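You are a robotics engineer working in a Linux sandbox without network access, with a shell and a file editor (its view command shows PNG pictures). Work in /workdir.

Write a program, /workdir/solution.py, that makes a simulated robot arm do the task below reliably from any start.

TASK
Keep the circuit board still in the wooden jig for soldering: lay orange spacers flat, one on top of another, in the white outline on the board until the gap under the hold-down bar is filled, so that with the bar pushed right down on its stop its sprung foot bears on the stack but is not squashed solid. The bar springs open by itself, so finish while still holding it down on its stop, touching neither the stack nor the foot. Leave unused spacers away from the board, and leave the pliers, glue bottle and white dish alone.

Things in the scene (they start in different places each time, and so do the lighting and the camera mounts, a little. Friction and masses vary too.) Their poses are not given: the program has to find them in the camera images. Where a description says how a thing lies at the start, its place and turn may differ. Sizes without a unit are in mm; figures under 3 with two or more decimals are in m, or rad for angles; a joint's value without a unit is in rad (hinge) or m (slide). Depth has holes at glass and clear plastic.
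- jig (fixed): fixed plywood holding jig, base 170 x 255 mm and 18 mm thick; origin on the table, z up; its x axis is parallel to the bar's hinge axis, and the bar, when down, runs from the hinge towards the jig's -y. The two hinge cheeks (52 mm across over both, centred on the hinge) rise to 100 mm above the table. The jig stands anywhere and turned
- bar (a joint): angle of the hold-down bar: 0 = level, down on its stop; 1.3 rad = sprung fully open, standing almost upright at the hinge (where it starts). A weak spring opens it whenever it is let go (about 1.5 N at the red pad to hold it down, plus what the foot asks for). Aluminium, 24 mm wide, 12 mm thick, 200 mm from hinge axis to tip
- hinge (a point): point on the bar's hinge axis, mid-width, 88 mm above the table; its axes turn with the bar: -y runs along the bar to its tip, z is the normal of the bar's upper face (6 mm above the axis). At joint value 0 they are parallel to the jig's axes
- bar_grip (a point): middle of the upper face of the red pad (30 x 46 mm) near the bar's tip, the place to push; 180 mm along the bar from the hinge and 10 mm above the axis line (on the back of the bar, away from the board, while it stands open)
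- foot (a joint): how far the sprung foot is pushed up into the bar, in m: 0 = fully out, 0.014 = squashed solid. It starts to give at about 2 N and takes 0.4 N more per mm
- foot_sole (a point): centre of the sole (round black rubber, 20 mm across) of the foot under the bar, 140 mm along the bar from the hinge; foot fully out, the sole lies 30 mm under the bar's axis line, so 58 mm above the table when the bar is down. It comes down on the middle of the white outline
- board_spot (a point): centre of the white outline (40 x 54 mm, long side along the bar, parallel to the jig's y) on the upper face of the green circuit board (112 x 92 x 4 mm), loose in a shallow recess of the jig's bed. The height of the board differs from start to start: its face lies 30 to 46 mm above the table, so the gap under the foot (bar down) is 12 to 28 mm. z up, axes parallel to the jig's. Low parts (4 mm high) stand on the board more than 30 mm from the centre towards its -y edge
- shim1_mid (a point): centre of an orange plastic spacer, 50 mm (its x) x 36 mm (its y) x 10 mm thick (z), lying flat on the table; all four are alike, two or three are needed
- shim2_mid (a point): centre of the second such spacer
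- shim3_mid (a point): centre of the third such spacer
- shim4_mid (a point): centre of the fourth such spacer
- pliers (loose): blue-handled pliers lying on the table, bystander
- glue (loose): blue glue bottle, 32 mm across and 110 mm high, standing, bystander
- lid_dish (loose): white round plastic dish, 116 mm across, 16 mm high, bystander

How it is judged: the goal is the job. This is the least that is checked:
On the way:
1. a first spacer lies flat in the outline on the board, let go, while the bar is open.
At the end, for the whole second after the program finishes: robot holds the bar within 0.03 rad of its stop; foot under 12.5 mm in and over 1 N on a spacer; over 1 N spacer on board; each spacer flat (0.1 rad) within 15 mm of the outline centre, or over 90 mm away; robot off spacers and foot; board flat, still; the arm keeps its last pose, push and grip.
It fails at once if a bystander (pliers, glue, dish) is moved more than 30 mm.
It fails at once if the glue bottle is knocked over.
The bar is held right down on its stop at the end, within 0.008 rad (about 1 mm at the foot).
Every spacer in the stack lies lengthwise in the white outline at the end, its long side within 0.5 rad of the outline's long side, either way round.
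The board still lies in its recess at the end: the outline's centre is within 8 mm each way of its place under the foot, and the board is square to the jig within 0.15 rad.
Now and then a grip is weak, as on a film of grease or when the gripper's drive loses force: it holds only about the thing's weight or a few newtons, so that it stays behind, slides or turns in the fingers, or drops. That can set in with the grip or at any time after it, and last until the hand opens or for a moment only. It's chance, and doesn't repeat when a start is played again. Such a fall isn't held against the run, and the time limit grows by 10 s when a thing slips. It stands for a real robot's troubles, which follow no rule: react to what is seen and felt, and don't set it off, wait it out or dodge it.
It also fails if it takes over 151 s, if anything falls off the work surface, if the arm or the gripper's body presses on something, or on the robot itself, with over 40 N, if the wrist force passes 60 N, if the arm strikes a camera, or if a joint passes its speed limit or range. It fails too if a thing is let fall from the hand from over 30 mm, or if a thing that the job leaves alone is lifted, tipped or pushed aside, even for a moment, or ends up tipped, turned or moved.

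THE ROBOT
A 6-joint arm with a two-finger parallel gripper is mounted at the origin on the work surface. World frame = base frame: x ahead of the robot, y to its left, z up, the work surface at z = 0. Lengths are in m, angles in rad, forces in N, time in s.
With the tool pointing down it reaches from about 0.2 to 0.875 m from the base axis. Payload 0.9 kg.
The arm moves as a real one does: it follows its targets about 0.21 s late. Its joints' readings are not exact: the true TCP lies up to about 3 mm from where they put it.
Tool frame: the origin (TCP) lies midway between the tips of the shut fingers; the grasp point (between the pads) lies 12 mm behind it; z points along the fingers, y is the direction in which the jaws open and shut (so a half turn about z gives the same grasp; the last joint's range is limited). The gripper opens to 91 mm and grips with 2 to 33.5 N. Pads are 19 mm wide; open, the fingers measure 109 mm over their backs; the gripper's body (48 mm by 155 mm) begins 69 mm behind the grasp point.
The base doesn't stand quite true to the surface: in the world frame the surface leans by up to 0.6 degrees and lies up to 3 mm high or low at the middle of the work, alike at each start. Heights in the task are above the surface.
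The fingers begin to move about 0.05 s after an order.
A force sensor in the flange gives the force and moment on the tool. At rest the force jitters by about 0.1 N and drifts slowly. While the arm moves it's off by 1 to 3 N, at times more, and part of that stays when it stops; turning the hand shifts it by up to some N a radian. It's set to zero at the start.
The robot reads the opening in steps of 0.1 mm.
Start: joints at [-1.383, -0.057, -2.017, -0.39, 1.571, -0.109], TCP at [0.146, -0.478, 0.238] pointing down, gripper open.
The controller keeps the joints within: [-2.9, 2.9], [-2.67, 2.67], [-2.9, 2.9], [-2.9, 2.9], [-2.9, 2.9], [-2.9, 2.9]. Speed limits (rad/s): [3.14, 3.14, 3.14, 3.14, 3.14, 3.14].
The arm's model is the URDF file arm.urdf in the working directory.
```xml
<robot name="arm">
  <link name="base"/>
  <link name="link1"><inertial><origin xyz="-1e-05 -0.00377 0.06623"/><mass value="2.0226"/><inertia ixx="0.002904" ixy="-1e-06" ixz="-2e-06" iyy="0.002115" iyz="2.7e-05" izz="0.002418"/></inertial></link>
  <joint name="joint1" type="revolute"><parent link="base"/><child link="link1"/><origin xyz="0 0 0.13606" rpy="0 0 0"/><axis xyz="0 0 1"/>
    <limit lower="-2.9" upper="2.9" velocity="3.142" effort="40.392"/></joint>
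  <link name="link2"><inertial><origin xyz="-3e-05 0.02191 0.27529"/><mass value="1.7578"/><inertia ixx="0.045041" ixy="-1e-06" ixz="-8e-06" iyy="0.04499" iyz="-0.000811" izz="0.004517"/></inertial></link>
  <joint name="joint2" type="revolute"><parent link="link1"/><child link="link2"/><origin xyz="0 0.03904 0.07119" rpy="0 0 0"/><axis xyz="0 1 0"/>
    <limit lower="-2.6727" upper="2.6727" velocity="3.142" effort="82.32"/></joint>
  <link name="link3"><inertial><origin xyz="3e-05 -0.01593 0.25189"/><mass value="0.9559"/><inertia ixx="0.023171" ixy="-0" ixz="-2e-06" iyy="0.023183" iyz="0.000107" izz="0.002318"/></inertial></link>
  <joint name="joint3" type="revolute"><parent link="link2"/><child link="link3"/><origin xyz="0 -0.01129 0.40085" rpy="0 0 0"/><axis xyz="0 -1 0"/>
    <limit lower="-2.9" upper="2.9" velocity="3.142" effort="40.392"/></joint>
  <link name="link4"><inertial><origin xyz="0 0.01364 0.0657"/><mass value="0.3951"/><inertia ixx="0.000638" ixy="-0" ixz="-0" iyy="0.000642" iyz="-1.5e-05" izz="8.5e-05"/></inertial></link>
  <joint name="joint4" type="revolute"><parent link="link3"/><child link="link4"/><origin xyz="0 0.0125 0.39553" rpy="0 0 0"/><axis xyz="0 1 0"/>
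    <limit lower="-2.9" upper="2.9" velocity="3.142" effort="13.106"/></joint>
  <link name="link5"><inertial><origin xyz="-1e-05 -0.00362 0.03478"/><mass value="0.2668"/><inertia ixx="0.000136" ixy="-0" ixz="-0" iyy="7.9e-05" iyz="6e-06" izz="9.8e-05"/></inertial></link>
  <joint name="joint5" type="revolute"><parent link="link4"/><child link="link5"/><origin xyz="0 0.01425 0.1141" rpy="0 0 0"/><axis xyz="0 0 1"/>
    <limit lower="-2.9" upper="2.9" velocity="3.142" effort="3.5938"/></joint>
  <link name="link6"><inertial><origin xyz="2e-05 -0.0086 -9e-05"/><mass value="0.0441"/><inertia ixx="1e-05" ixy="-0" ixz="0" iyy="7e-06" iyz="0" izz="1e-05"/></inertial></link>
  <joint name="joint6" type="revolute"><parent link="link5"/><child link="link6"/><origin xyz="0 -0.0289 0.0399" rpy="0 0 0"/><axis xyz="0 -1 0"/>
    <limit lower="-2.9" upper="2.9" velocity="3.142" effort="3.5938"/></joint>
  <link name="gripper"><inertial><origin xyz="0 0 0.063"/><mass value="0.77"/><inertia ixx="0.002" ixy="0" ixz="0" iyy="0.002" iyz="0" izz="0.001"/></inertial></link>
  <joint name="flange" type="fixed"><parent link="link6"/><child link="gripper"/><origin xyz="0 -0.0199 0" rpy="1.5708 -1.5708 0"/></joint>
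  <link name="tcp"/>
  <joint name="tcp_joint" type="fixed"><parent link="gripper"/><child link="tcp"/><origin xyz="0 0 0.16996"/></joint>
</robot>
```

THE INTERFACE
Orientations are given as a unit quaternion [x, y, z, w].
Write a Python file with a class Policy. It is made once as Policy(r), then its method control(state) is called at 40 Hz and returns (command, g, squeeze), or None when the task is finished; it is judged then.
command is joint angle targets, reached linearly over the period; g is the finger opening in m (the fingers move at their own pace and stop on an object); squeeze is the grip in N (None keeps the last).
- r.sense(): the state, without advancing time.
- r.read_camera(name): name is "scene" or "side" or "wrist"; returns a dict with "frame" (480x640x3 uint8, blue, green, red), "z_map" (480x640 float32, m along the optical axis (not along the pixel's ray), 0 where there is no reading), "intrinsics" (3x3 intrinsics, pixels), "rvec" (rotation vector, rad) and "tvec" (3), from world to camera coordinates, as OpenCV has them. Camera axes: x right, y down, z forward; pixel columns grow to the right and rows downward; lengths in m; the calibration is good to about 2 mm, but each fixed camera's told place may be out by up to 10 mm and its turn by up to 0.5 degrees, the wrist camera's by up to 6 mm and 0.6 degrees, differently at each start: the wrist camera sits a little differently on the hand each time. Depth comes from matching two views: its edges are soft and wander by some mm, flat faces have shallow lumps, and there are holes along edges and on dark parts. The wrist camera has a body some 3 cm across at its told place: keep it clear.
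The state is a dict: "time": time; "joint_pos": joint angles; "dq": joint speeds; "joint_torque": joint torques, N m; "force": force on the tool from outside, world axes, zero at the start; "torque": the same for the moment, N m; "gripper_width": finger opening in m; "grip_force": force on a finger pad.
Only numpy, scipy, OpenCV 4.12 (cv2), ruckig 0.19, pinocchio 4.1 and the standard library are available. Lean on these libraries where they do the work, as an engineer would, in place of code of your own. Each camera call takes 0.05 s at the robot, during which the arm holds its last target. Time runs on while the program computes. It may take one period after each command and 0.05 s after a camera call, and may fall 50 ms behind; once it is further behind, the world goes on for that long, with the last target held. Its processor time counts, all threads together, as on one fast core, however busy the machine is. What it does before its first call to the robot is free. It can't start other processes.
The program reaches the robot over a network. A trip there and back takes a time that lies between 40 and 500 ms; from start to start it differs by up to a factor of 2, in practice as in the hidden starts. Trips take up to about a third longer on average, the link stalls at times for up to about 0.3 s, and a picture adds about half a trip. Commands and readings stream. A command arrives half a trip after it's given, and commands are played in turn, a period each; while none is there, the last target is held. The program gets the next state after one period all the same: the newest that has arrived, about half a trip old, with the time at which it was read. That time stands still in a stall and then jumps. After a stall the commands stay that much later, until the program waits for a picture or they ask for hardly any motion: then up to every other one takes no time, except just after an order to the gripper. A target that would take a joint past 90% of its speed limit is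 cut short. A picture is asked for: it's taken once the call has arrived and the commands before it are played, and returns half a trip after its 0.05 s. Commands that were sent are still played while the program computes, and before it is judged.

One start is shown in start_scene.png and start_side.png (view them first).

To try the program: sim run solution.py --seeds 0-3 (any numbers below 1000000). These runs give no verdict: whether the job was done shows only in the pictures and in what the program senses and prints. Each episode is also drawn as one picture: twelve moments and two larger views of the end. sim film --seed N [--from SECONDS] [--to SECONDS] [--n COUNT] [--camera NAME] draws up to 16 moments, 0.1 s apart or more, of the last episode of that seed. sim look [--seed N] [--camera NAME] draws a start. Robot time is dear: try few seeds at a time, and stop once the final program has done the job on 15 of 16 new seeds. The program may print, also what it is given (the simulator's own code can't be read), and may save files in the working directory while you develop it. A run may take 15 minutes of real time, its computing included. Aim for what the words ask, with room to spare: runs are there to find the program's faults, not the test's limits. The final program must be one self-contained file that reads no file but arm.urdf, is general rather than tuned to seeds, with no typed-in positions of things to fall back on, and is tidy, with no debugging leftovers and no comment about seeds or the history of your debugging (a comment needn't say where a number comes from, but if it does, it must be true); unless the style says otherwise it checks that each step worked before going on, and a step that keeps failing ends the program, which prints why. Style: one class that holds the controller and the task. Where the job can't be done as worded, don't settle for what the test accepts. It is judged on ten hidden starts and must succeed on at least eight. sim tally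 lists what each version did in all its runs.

View /workdir/start_scene.png

View /workdir/start_side.png

```bash
cd /workdir; ls -la; cat arm.urdf | head -5; sim --help; sim run --help; sim look --help; sim film --help; nproc; python3 -V
```

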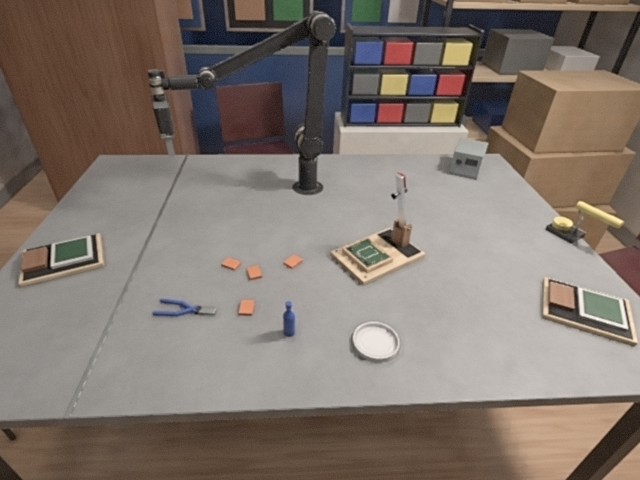

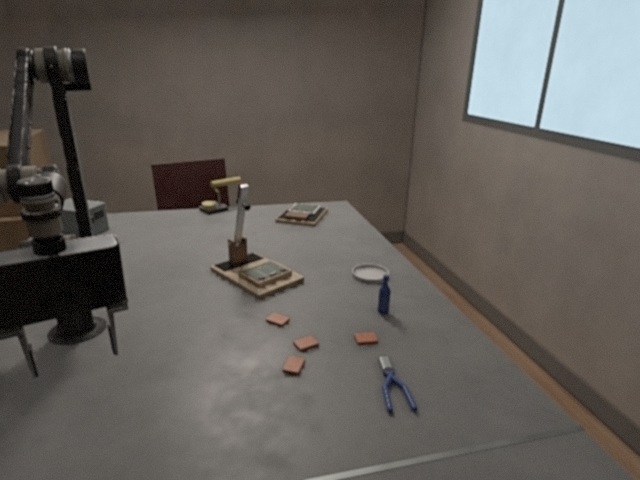

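```text
total 800
drwxr-xr-x  3 agent agent   4096 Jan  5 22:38 .
drwxr-xr-x 23 root  root    4096 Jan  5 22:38 ..
-rw-r--r--  1 agent agent   3027 Jan  1  1970 arm.urdf
drwxr-xr-x  2 agent agent   4096 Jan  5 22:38 pics
-rw-r--r--  1 agent agent 401967 Jan  1  1970 start_scene.png
-rw-r--r--  1 agent agent 393681 Jan  1  1970 start_side.png
<robot name="arm">
  <link name="base"/>
  <link name="link1"><inertial><origin xyz="-1e-05 -0.00377 0.06623"/><mass value="2.0226"/><inertia ixx="0.002904" ixy="-1e-06" ixz="-2e-06" iyy="0.002115" iyz="2.7e-05" izz="0.002418"/></inertial></link>
  <joint name="joint1" type="revolute"><parent link="base"/><child link="link1"/><origin xyz="0 0 0.13606" rpy="0 0 0"/><axis xyz="0 0 1"/>
    <limit lower="-2.9" upper="2.9" velocity="3.142" effort="40.392"/></joint>
usage: sim [-h] {run,look,film,tally} ...

positional arguments:
  {run,look,film,tally}

options:
  -h, --help            show this help message and exit
usage: sim run [-h] [--seeds SEEDS] [--film] program

positional arguments:
  program

options:
  -h, --help     show this help message and exit
  --seeds SEEDS
  --film
usage: sim look [-h] [--seed SEED] [--camera CAMERA]

options:
  -h, --help       show this help message and exit
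  --seed SEED
  --camera CAMERA
usage: sim film [-h] [--seed SEED] [--from START] [--to STOP] [--n N]
                [--camera CAMERA]

options:
  -h, --help       show this help message and exit
  --seed SEED
  --from START
  --to STOP
  --n N
  --camera CAMERA
4
Python 3.13.15
```

```bash
cd /workdir; for s in 1 2 3 4 5 6 7 8; do sim look --seed $s --camera scene; done; sim look --seed 1 --camera wrist; sim look --seed 1; ls pics; sim tally; python3 -c "import matplotlib; print('mpl')"; pip list 2>/dev/null
```

```text
picture: /workdir/pics/look_1.png
picture: /workdir/pics/look_2.png
picture: /workdir/pics/look_3.png
picture: /workdir/pics/look_4.png
picture: /workdir/pics/look_5.png
picture: /workdir/pics/look_6.png
picture: /workdir/pics/look_7.png
picture: /workdir/pics/look_8.png
picture: /workdir/pics/look_9.png
picture: /workdir/pics/look_10.png
look_1.png
look_10.png
look_2.png
look_3.png
look_4.png
look_5.png
look_6.png
look_7.png
look_8.png
look_9.png
no runs yet
Traceback (most recent call last):
  File "<string>", line 1, in <module>
    import matplotlib; print('mpl')
    ^^^^^^^^^^^^^^^^^
ModuleNotFoundError: No module named 'matplotlib'
```

```bash
cd /workdir; python3 -c "
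import cv2,numpy as np
im=[cv2.imread(f'pics/look_{i}.png') for i in range(1,11)]
print([i.shape for i in im])
im=[cv2.resize(i,(640,480)) for i in im[:9]]
cv2.imwrite('m.png',np.vstack([np.hstack(im[i:i+3]) for i in (0,3,6)]))
import pinocchio,ruckig,scipy
"
```

View /workdir/m.png

```text
[(480, 640, 3), (480, 640, 3), (480, 640, 3), (480, 640, 3), (480, 640, 3), (480, 640, 3), (480, 640, 3), (480, 640, 3), (480, 640, 3), (480, 640, 3)]
```

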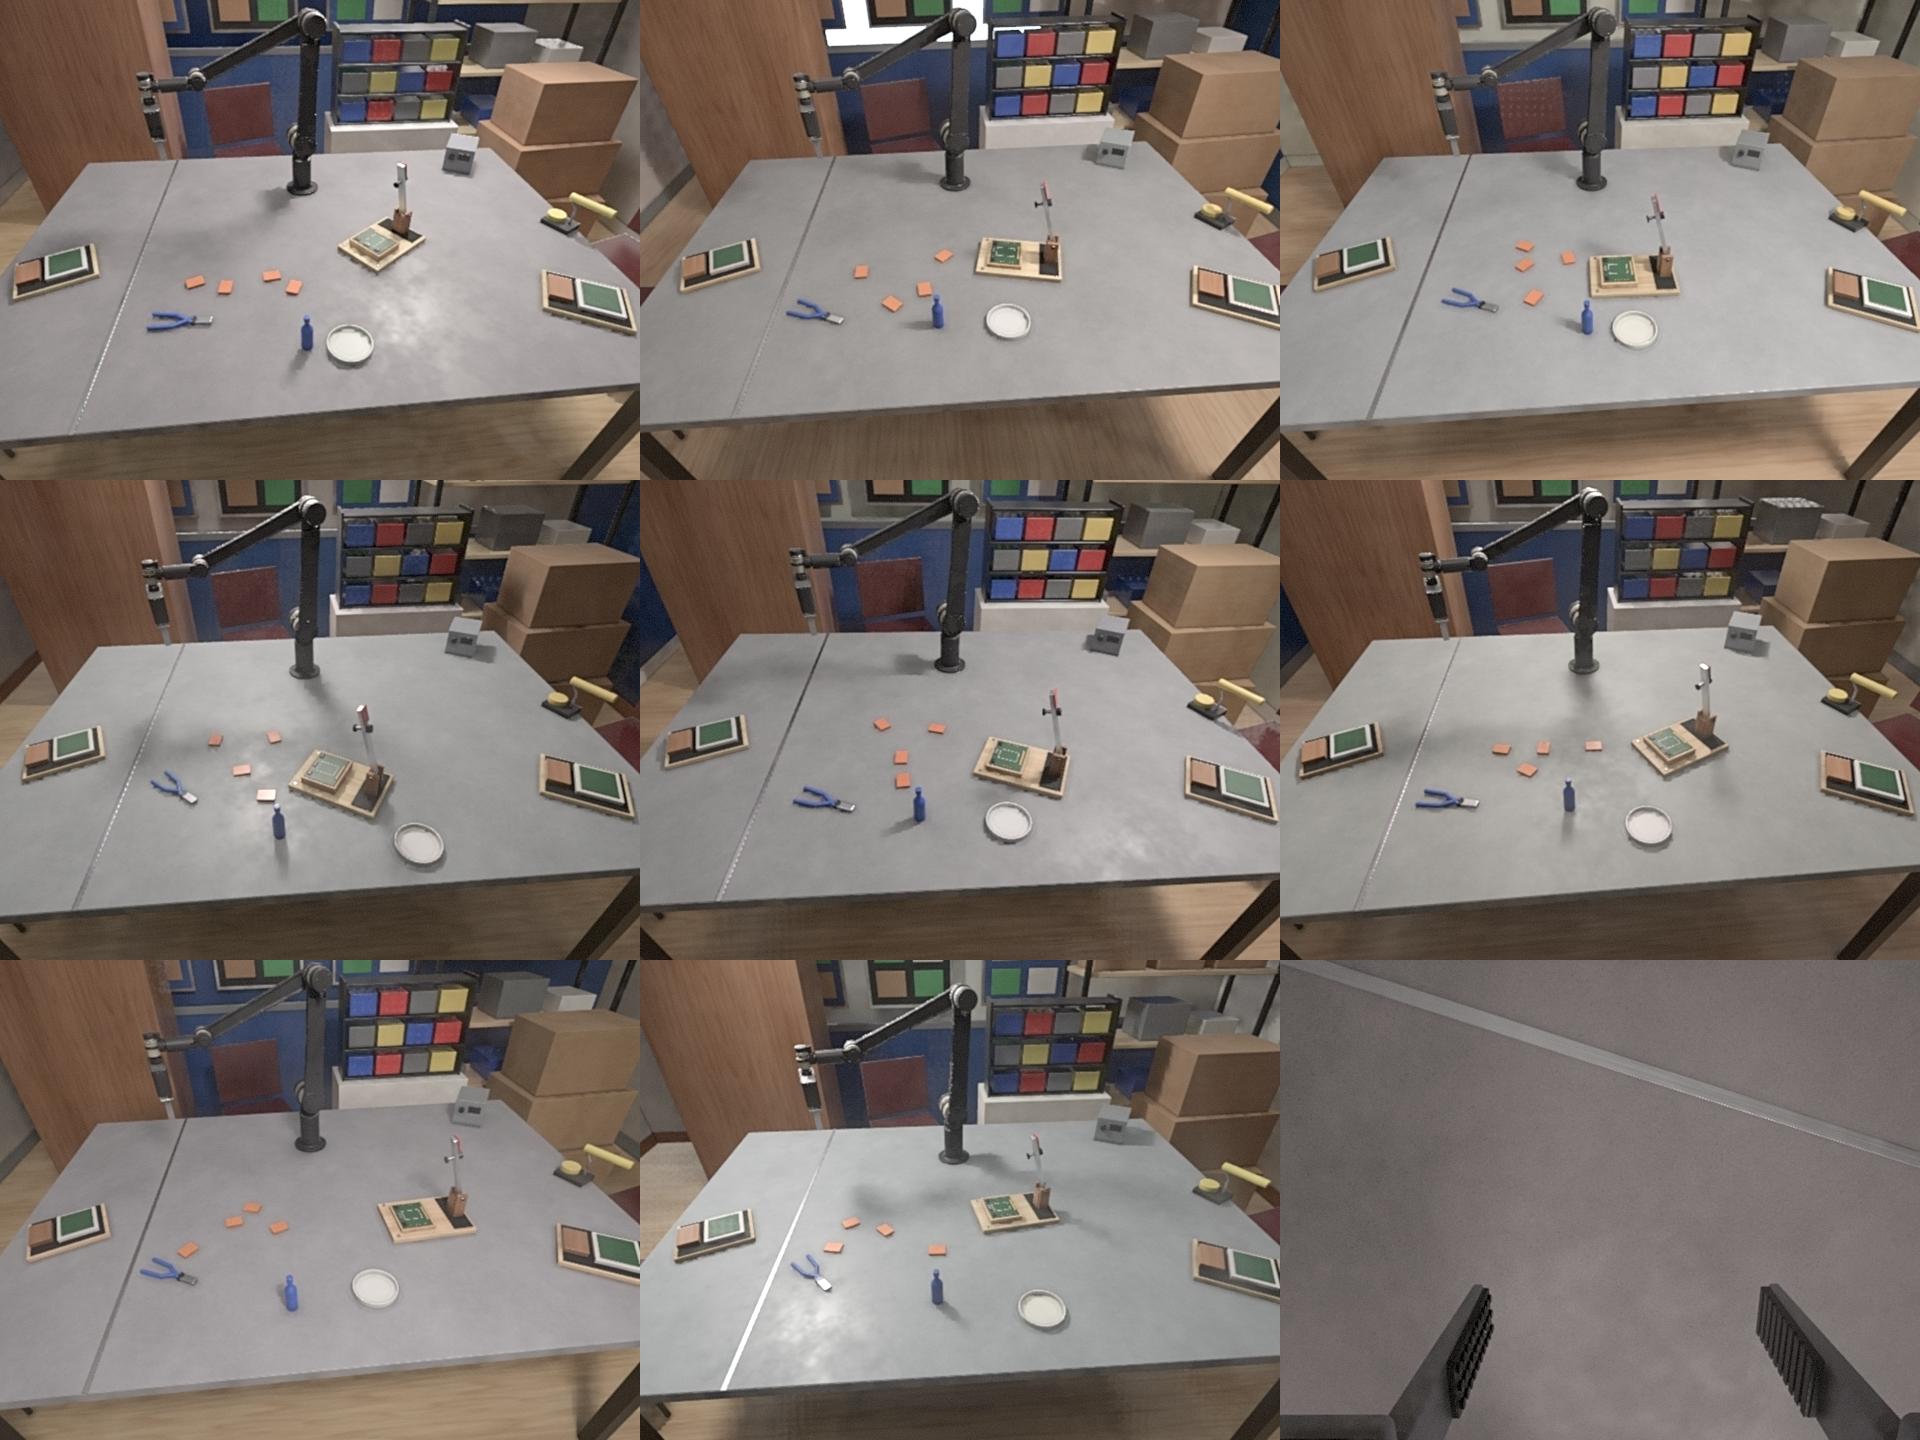

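```bash
cd /workdir; mkdir -p data; cat > cap0.py <<'E'
import pickle, time, numpy as np
class Policy:
    def __init__(s,r):
        s.r=r
    def control(s,st):
        d={'st':st}
        for n in ('scene','side','wrist'):
            d[n]=s.r.read_camera(n); print(n,s.r.sense()['time'])
        pickle.dump(d,open('data/start_%d.pkl'%(time.time()*1000),'wb'))
        print(st)
        return None
E
sim run cap0.py --seeds 1; ls data
cat > kin.py <<'E'
import pinocchio as pin, numpy as np, cv2
m=pin.buildModelFromUrdf('arm.urdf'); D=m.createData(); fid=m.getFrameId('tcp')
def fk(q):
    pin.framesForwardKinematics(m,D,np.array(q,float)); return D.oMf[fid].homogeneous.copy()
def camT(c):
    T=np.eye(4); T[:3,:3]=cv2.Rodrigues(np.array(c['rvec']))[0]; T[:3,3]=np.ravel(c['tvec']); return np.linalg.inv(T)
def cloud(c):
    K=np.array(c['intrinsics']); z=c['z_map']; v,u=np.mgrid[:480,:640]
    P=np.stack([(u-K[0,2])/K[0,0]*z,(v-K[1,2])/K[1,1]*z,z],-1); T=camT(c)
    return P@T[:3,:3].T+T[:3,3]
E
python3 -c "
from kin import *
import pickle,glob
np.set_printoptions(precision=4,suppress=True)
d=pickle.load(open(glob.glob('data/start*')[0],'rb'))
T=fk(d['st']['joint_pos']);print(T)
ims=[]
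for n in ('scene','side','wrist'):
    print(n,d[n]['intrinsics'],camT(d[n]),d[n].keys())
    P=cloud(d[n]); h=np.clip((P[...,2]+0.02)/0.08,0,1); im=cv2.applyColorMap((h*255).astype('u1'),cv2.COLORMAP_JET); im[d[n]['z_map']==0]=0
    ims.append(np.vstack([d[n]['frame'],im]))
cv2.imwrite('m.png',np.hstack(ims))
print(np.linalg.inv(T)@camT(d['wrist']))
for i in range(1,7): print(D.oMi[i].translation)
"
```

View /workdir/m.png

```text
seed 1: ran (3.08 s)
  peaks (forces smoothed over 0.04 s; joint_speed as a share of its limit): {'wrist_N': 0.12, 'joint_speed': 0.0}
  printed:
    scene 0.4
    side 1.0333
    wrist 1.5667
    {'time': 0.0, 'joint_pos': array([-1.38188263, -0.05488155, -2.02001277, -0.38684702,  1.57371185,
           -0.10924571]), 'dq': array([-0.00031306,  0.00052095, -0.00178734,  0.00070078,  0.00220136,
            0.00177263]), 'joint_torque': array([ 0.01654874, -8.3492535 ,  9.42558944, -2.02221698,  0.04298848,
            0.05981786]), 'force': array([0., 0., 0.]), 'torque': array([0.00952762, 0.00635138, 0.00359011]), 'grip_force': 0.0, 'gripper_width': 0.09125}
1 run
start_1799188755042.pkl
[[ 0.2938 -0.9559  0.0015  0.1472]
 [-0.9559 -0.2937  0.0079 -0.4764]
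 [-0.0071 -0.0037 -1.      0.2356]
 [ 0.      0.      0.      1.    ]]
scene [[402.4811   0.     315.665 ]
 [  0.     402.4811 243.4388]
 [  0.       0.       1.    ]] [[ 0.0982  0.61   -0.7863  1.4466]
 [ 0.9951 -0.052   0.0839 -0.0937]
 [ 0.0103 -0.7907 -0.6122  0.8222]
 [ 0.      0.      0.      1.    ]] dict_keys(['frame', 'z_map', 'intrinsics', 'rvec', 'tvec'])
side [[448.0412   0.     320.7503]
 [  0.     448.0412 244.8663]
 [  0.       0.       1.    ]] [[ 0.9687 -0.1167  0.2192  0.3489]
 [-0.2475 -0.3812  0.8908 -1.0351]
 [-0.0204 -0.9171 -0.3981  0.6198]
 [ 0.      0.      0.      1.    ]] dict_keys(['frame', 'z_map', 'intrinsics', 'rvec', 'tvec'])
wrist [[483.2792   0.     318.8722]
 [  0.     483.2792 245.0093]
 [  0.       0.       1.    ]] [[-0.956  -0.28   -0.0879  0.1828]
 [-0.2934  0.9092  0.2953 -0.5514]
 [-0.0028  0.3081 -0.9514  0.3846]
 [ 0.      0.      0.      1.    ]] dict_keys(['frame', 'z_map', 'intrinsics', 'rvec', 'tvec'])
[[-0.0003 -0.9535 -0.3013  0.0811]
 [ 1.     -0.0006  0.0008 -0.0126]
 [-0.0009 -0.3013  0.9535 -0.1495]
 [ 0.      0.      0.      1.    ]]
[0.     0.     0.1361]
[0.0383 0.0073 0.2072]
[0.0231 0.0268 0.6075]
[ 0.104  -0.3295  0.4555]
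[ 0.1394 -0.4389  0.4547]
[ 0.1469 -0.4779  0.4255]
```

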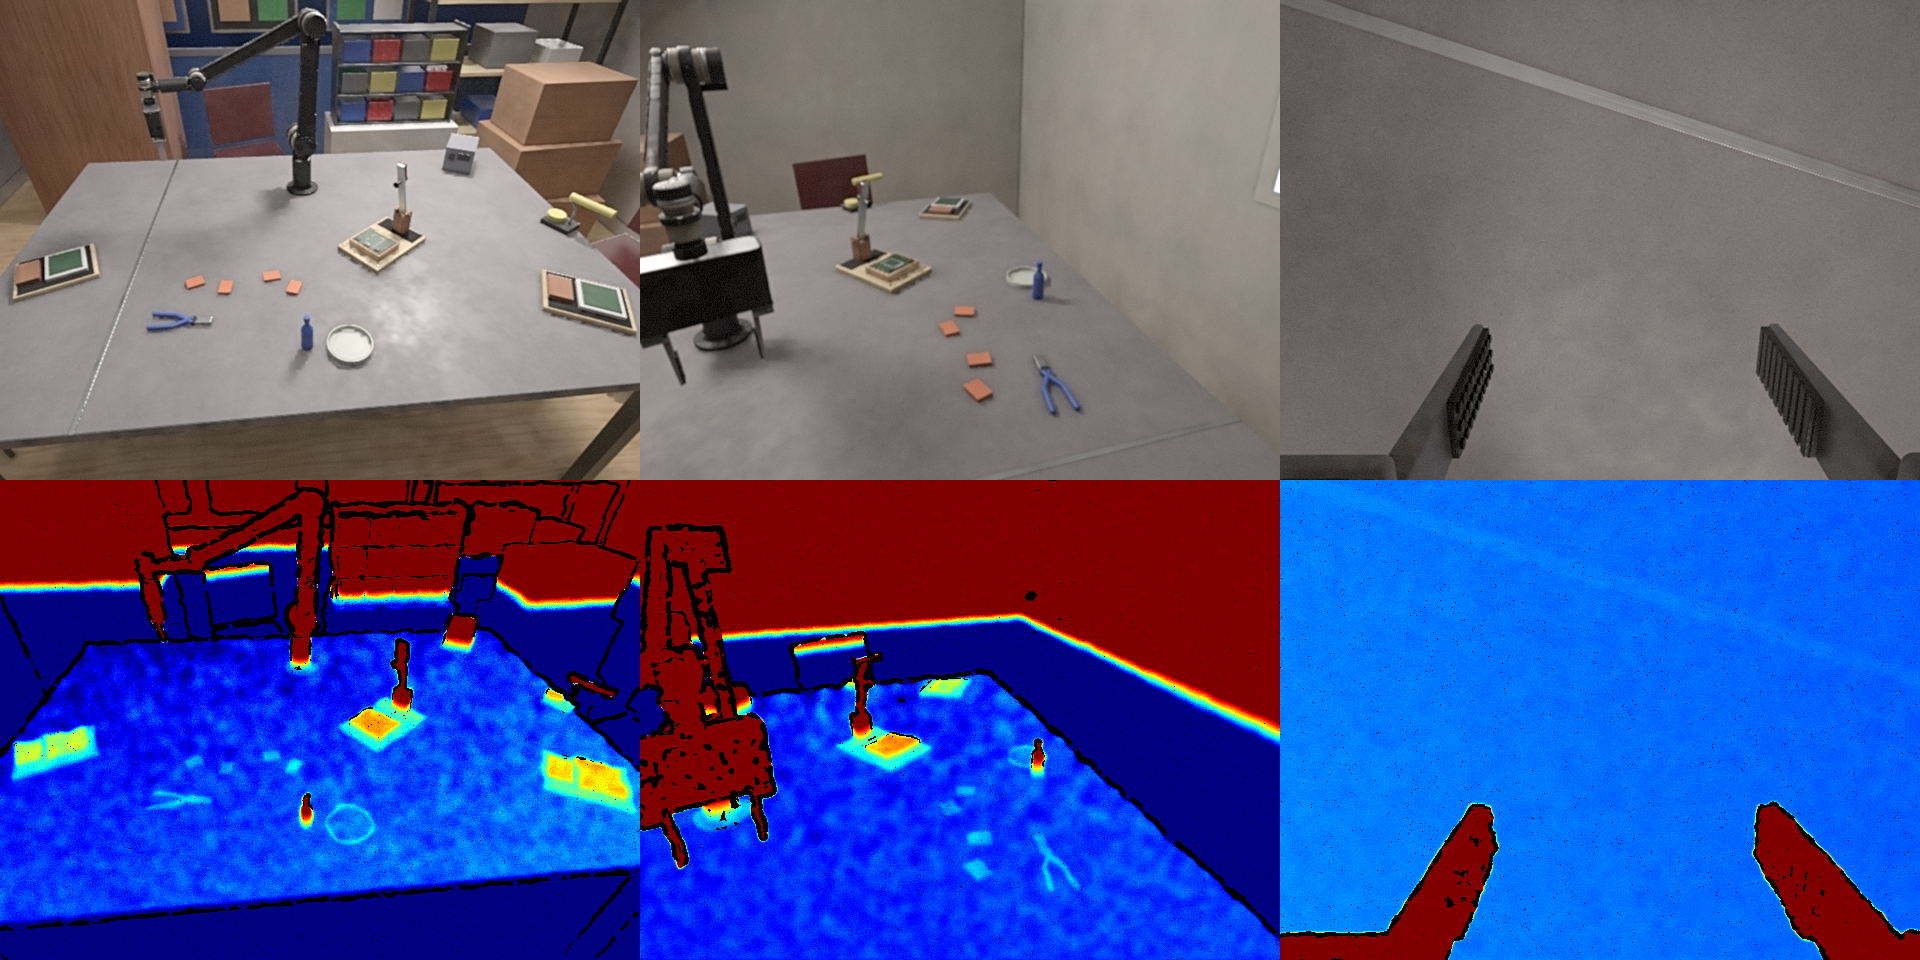

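```bash
cd /workdir; rm pics/*; for s in $(seq 10 45); do sim look --seed $s --camera scene; done > looks.txt; python3 -c "
import cv2,numpy as np
fs=[l.split()[1] for l in open('looks.txt')]
im=[cv2.putText(cv2.imread(f)[140:390,150:490].copy(),str(10+i),(5,20),0,.7,(0,0,255),2) for i,f in enumerate(fs)]
cv2.imwrite('m.png',np.vstack([np.hstack(im[i:i+6]) for i in range(0,36,6)]))
"
```

View /workdir/m.png

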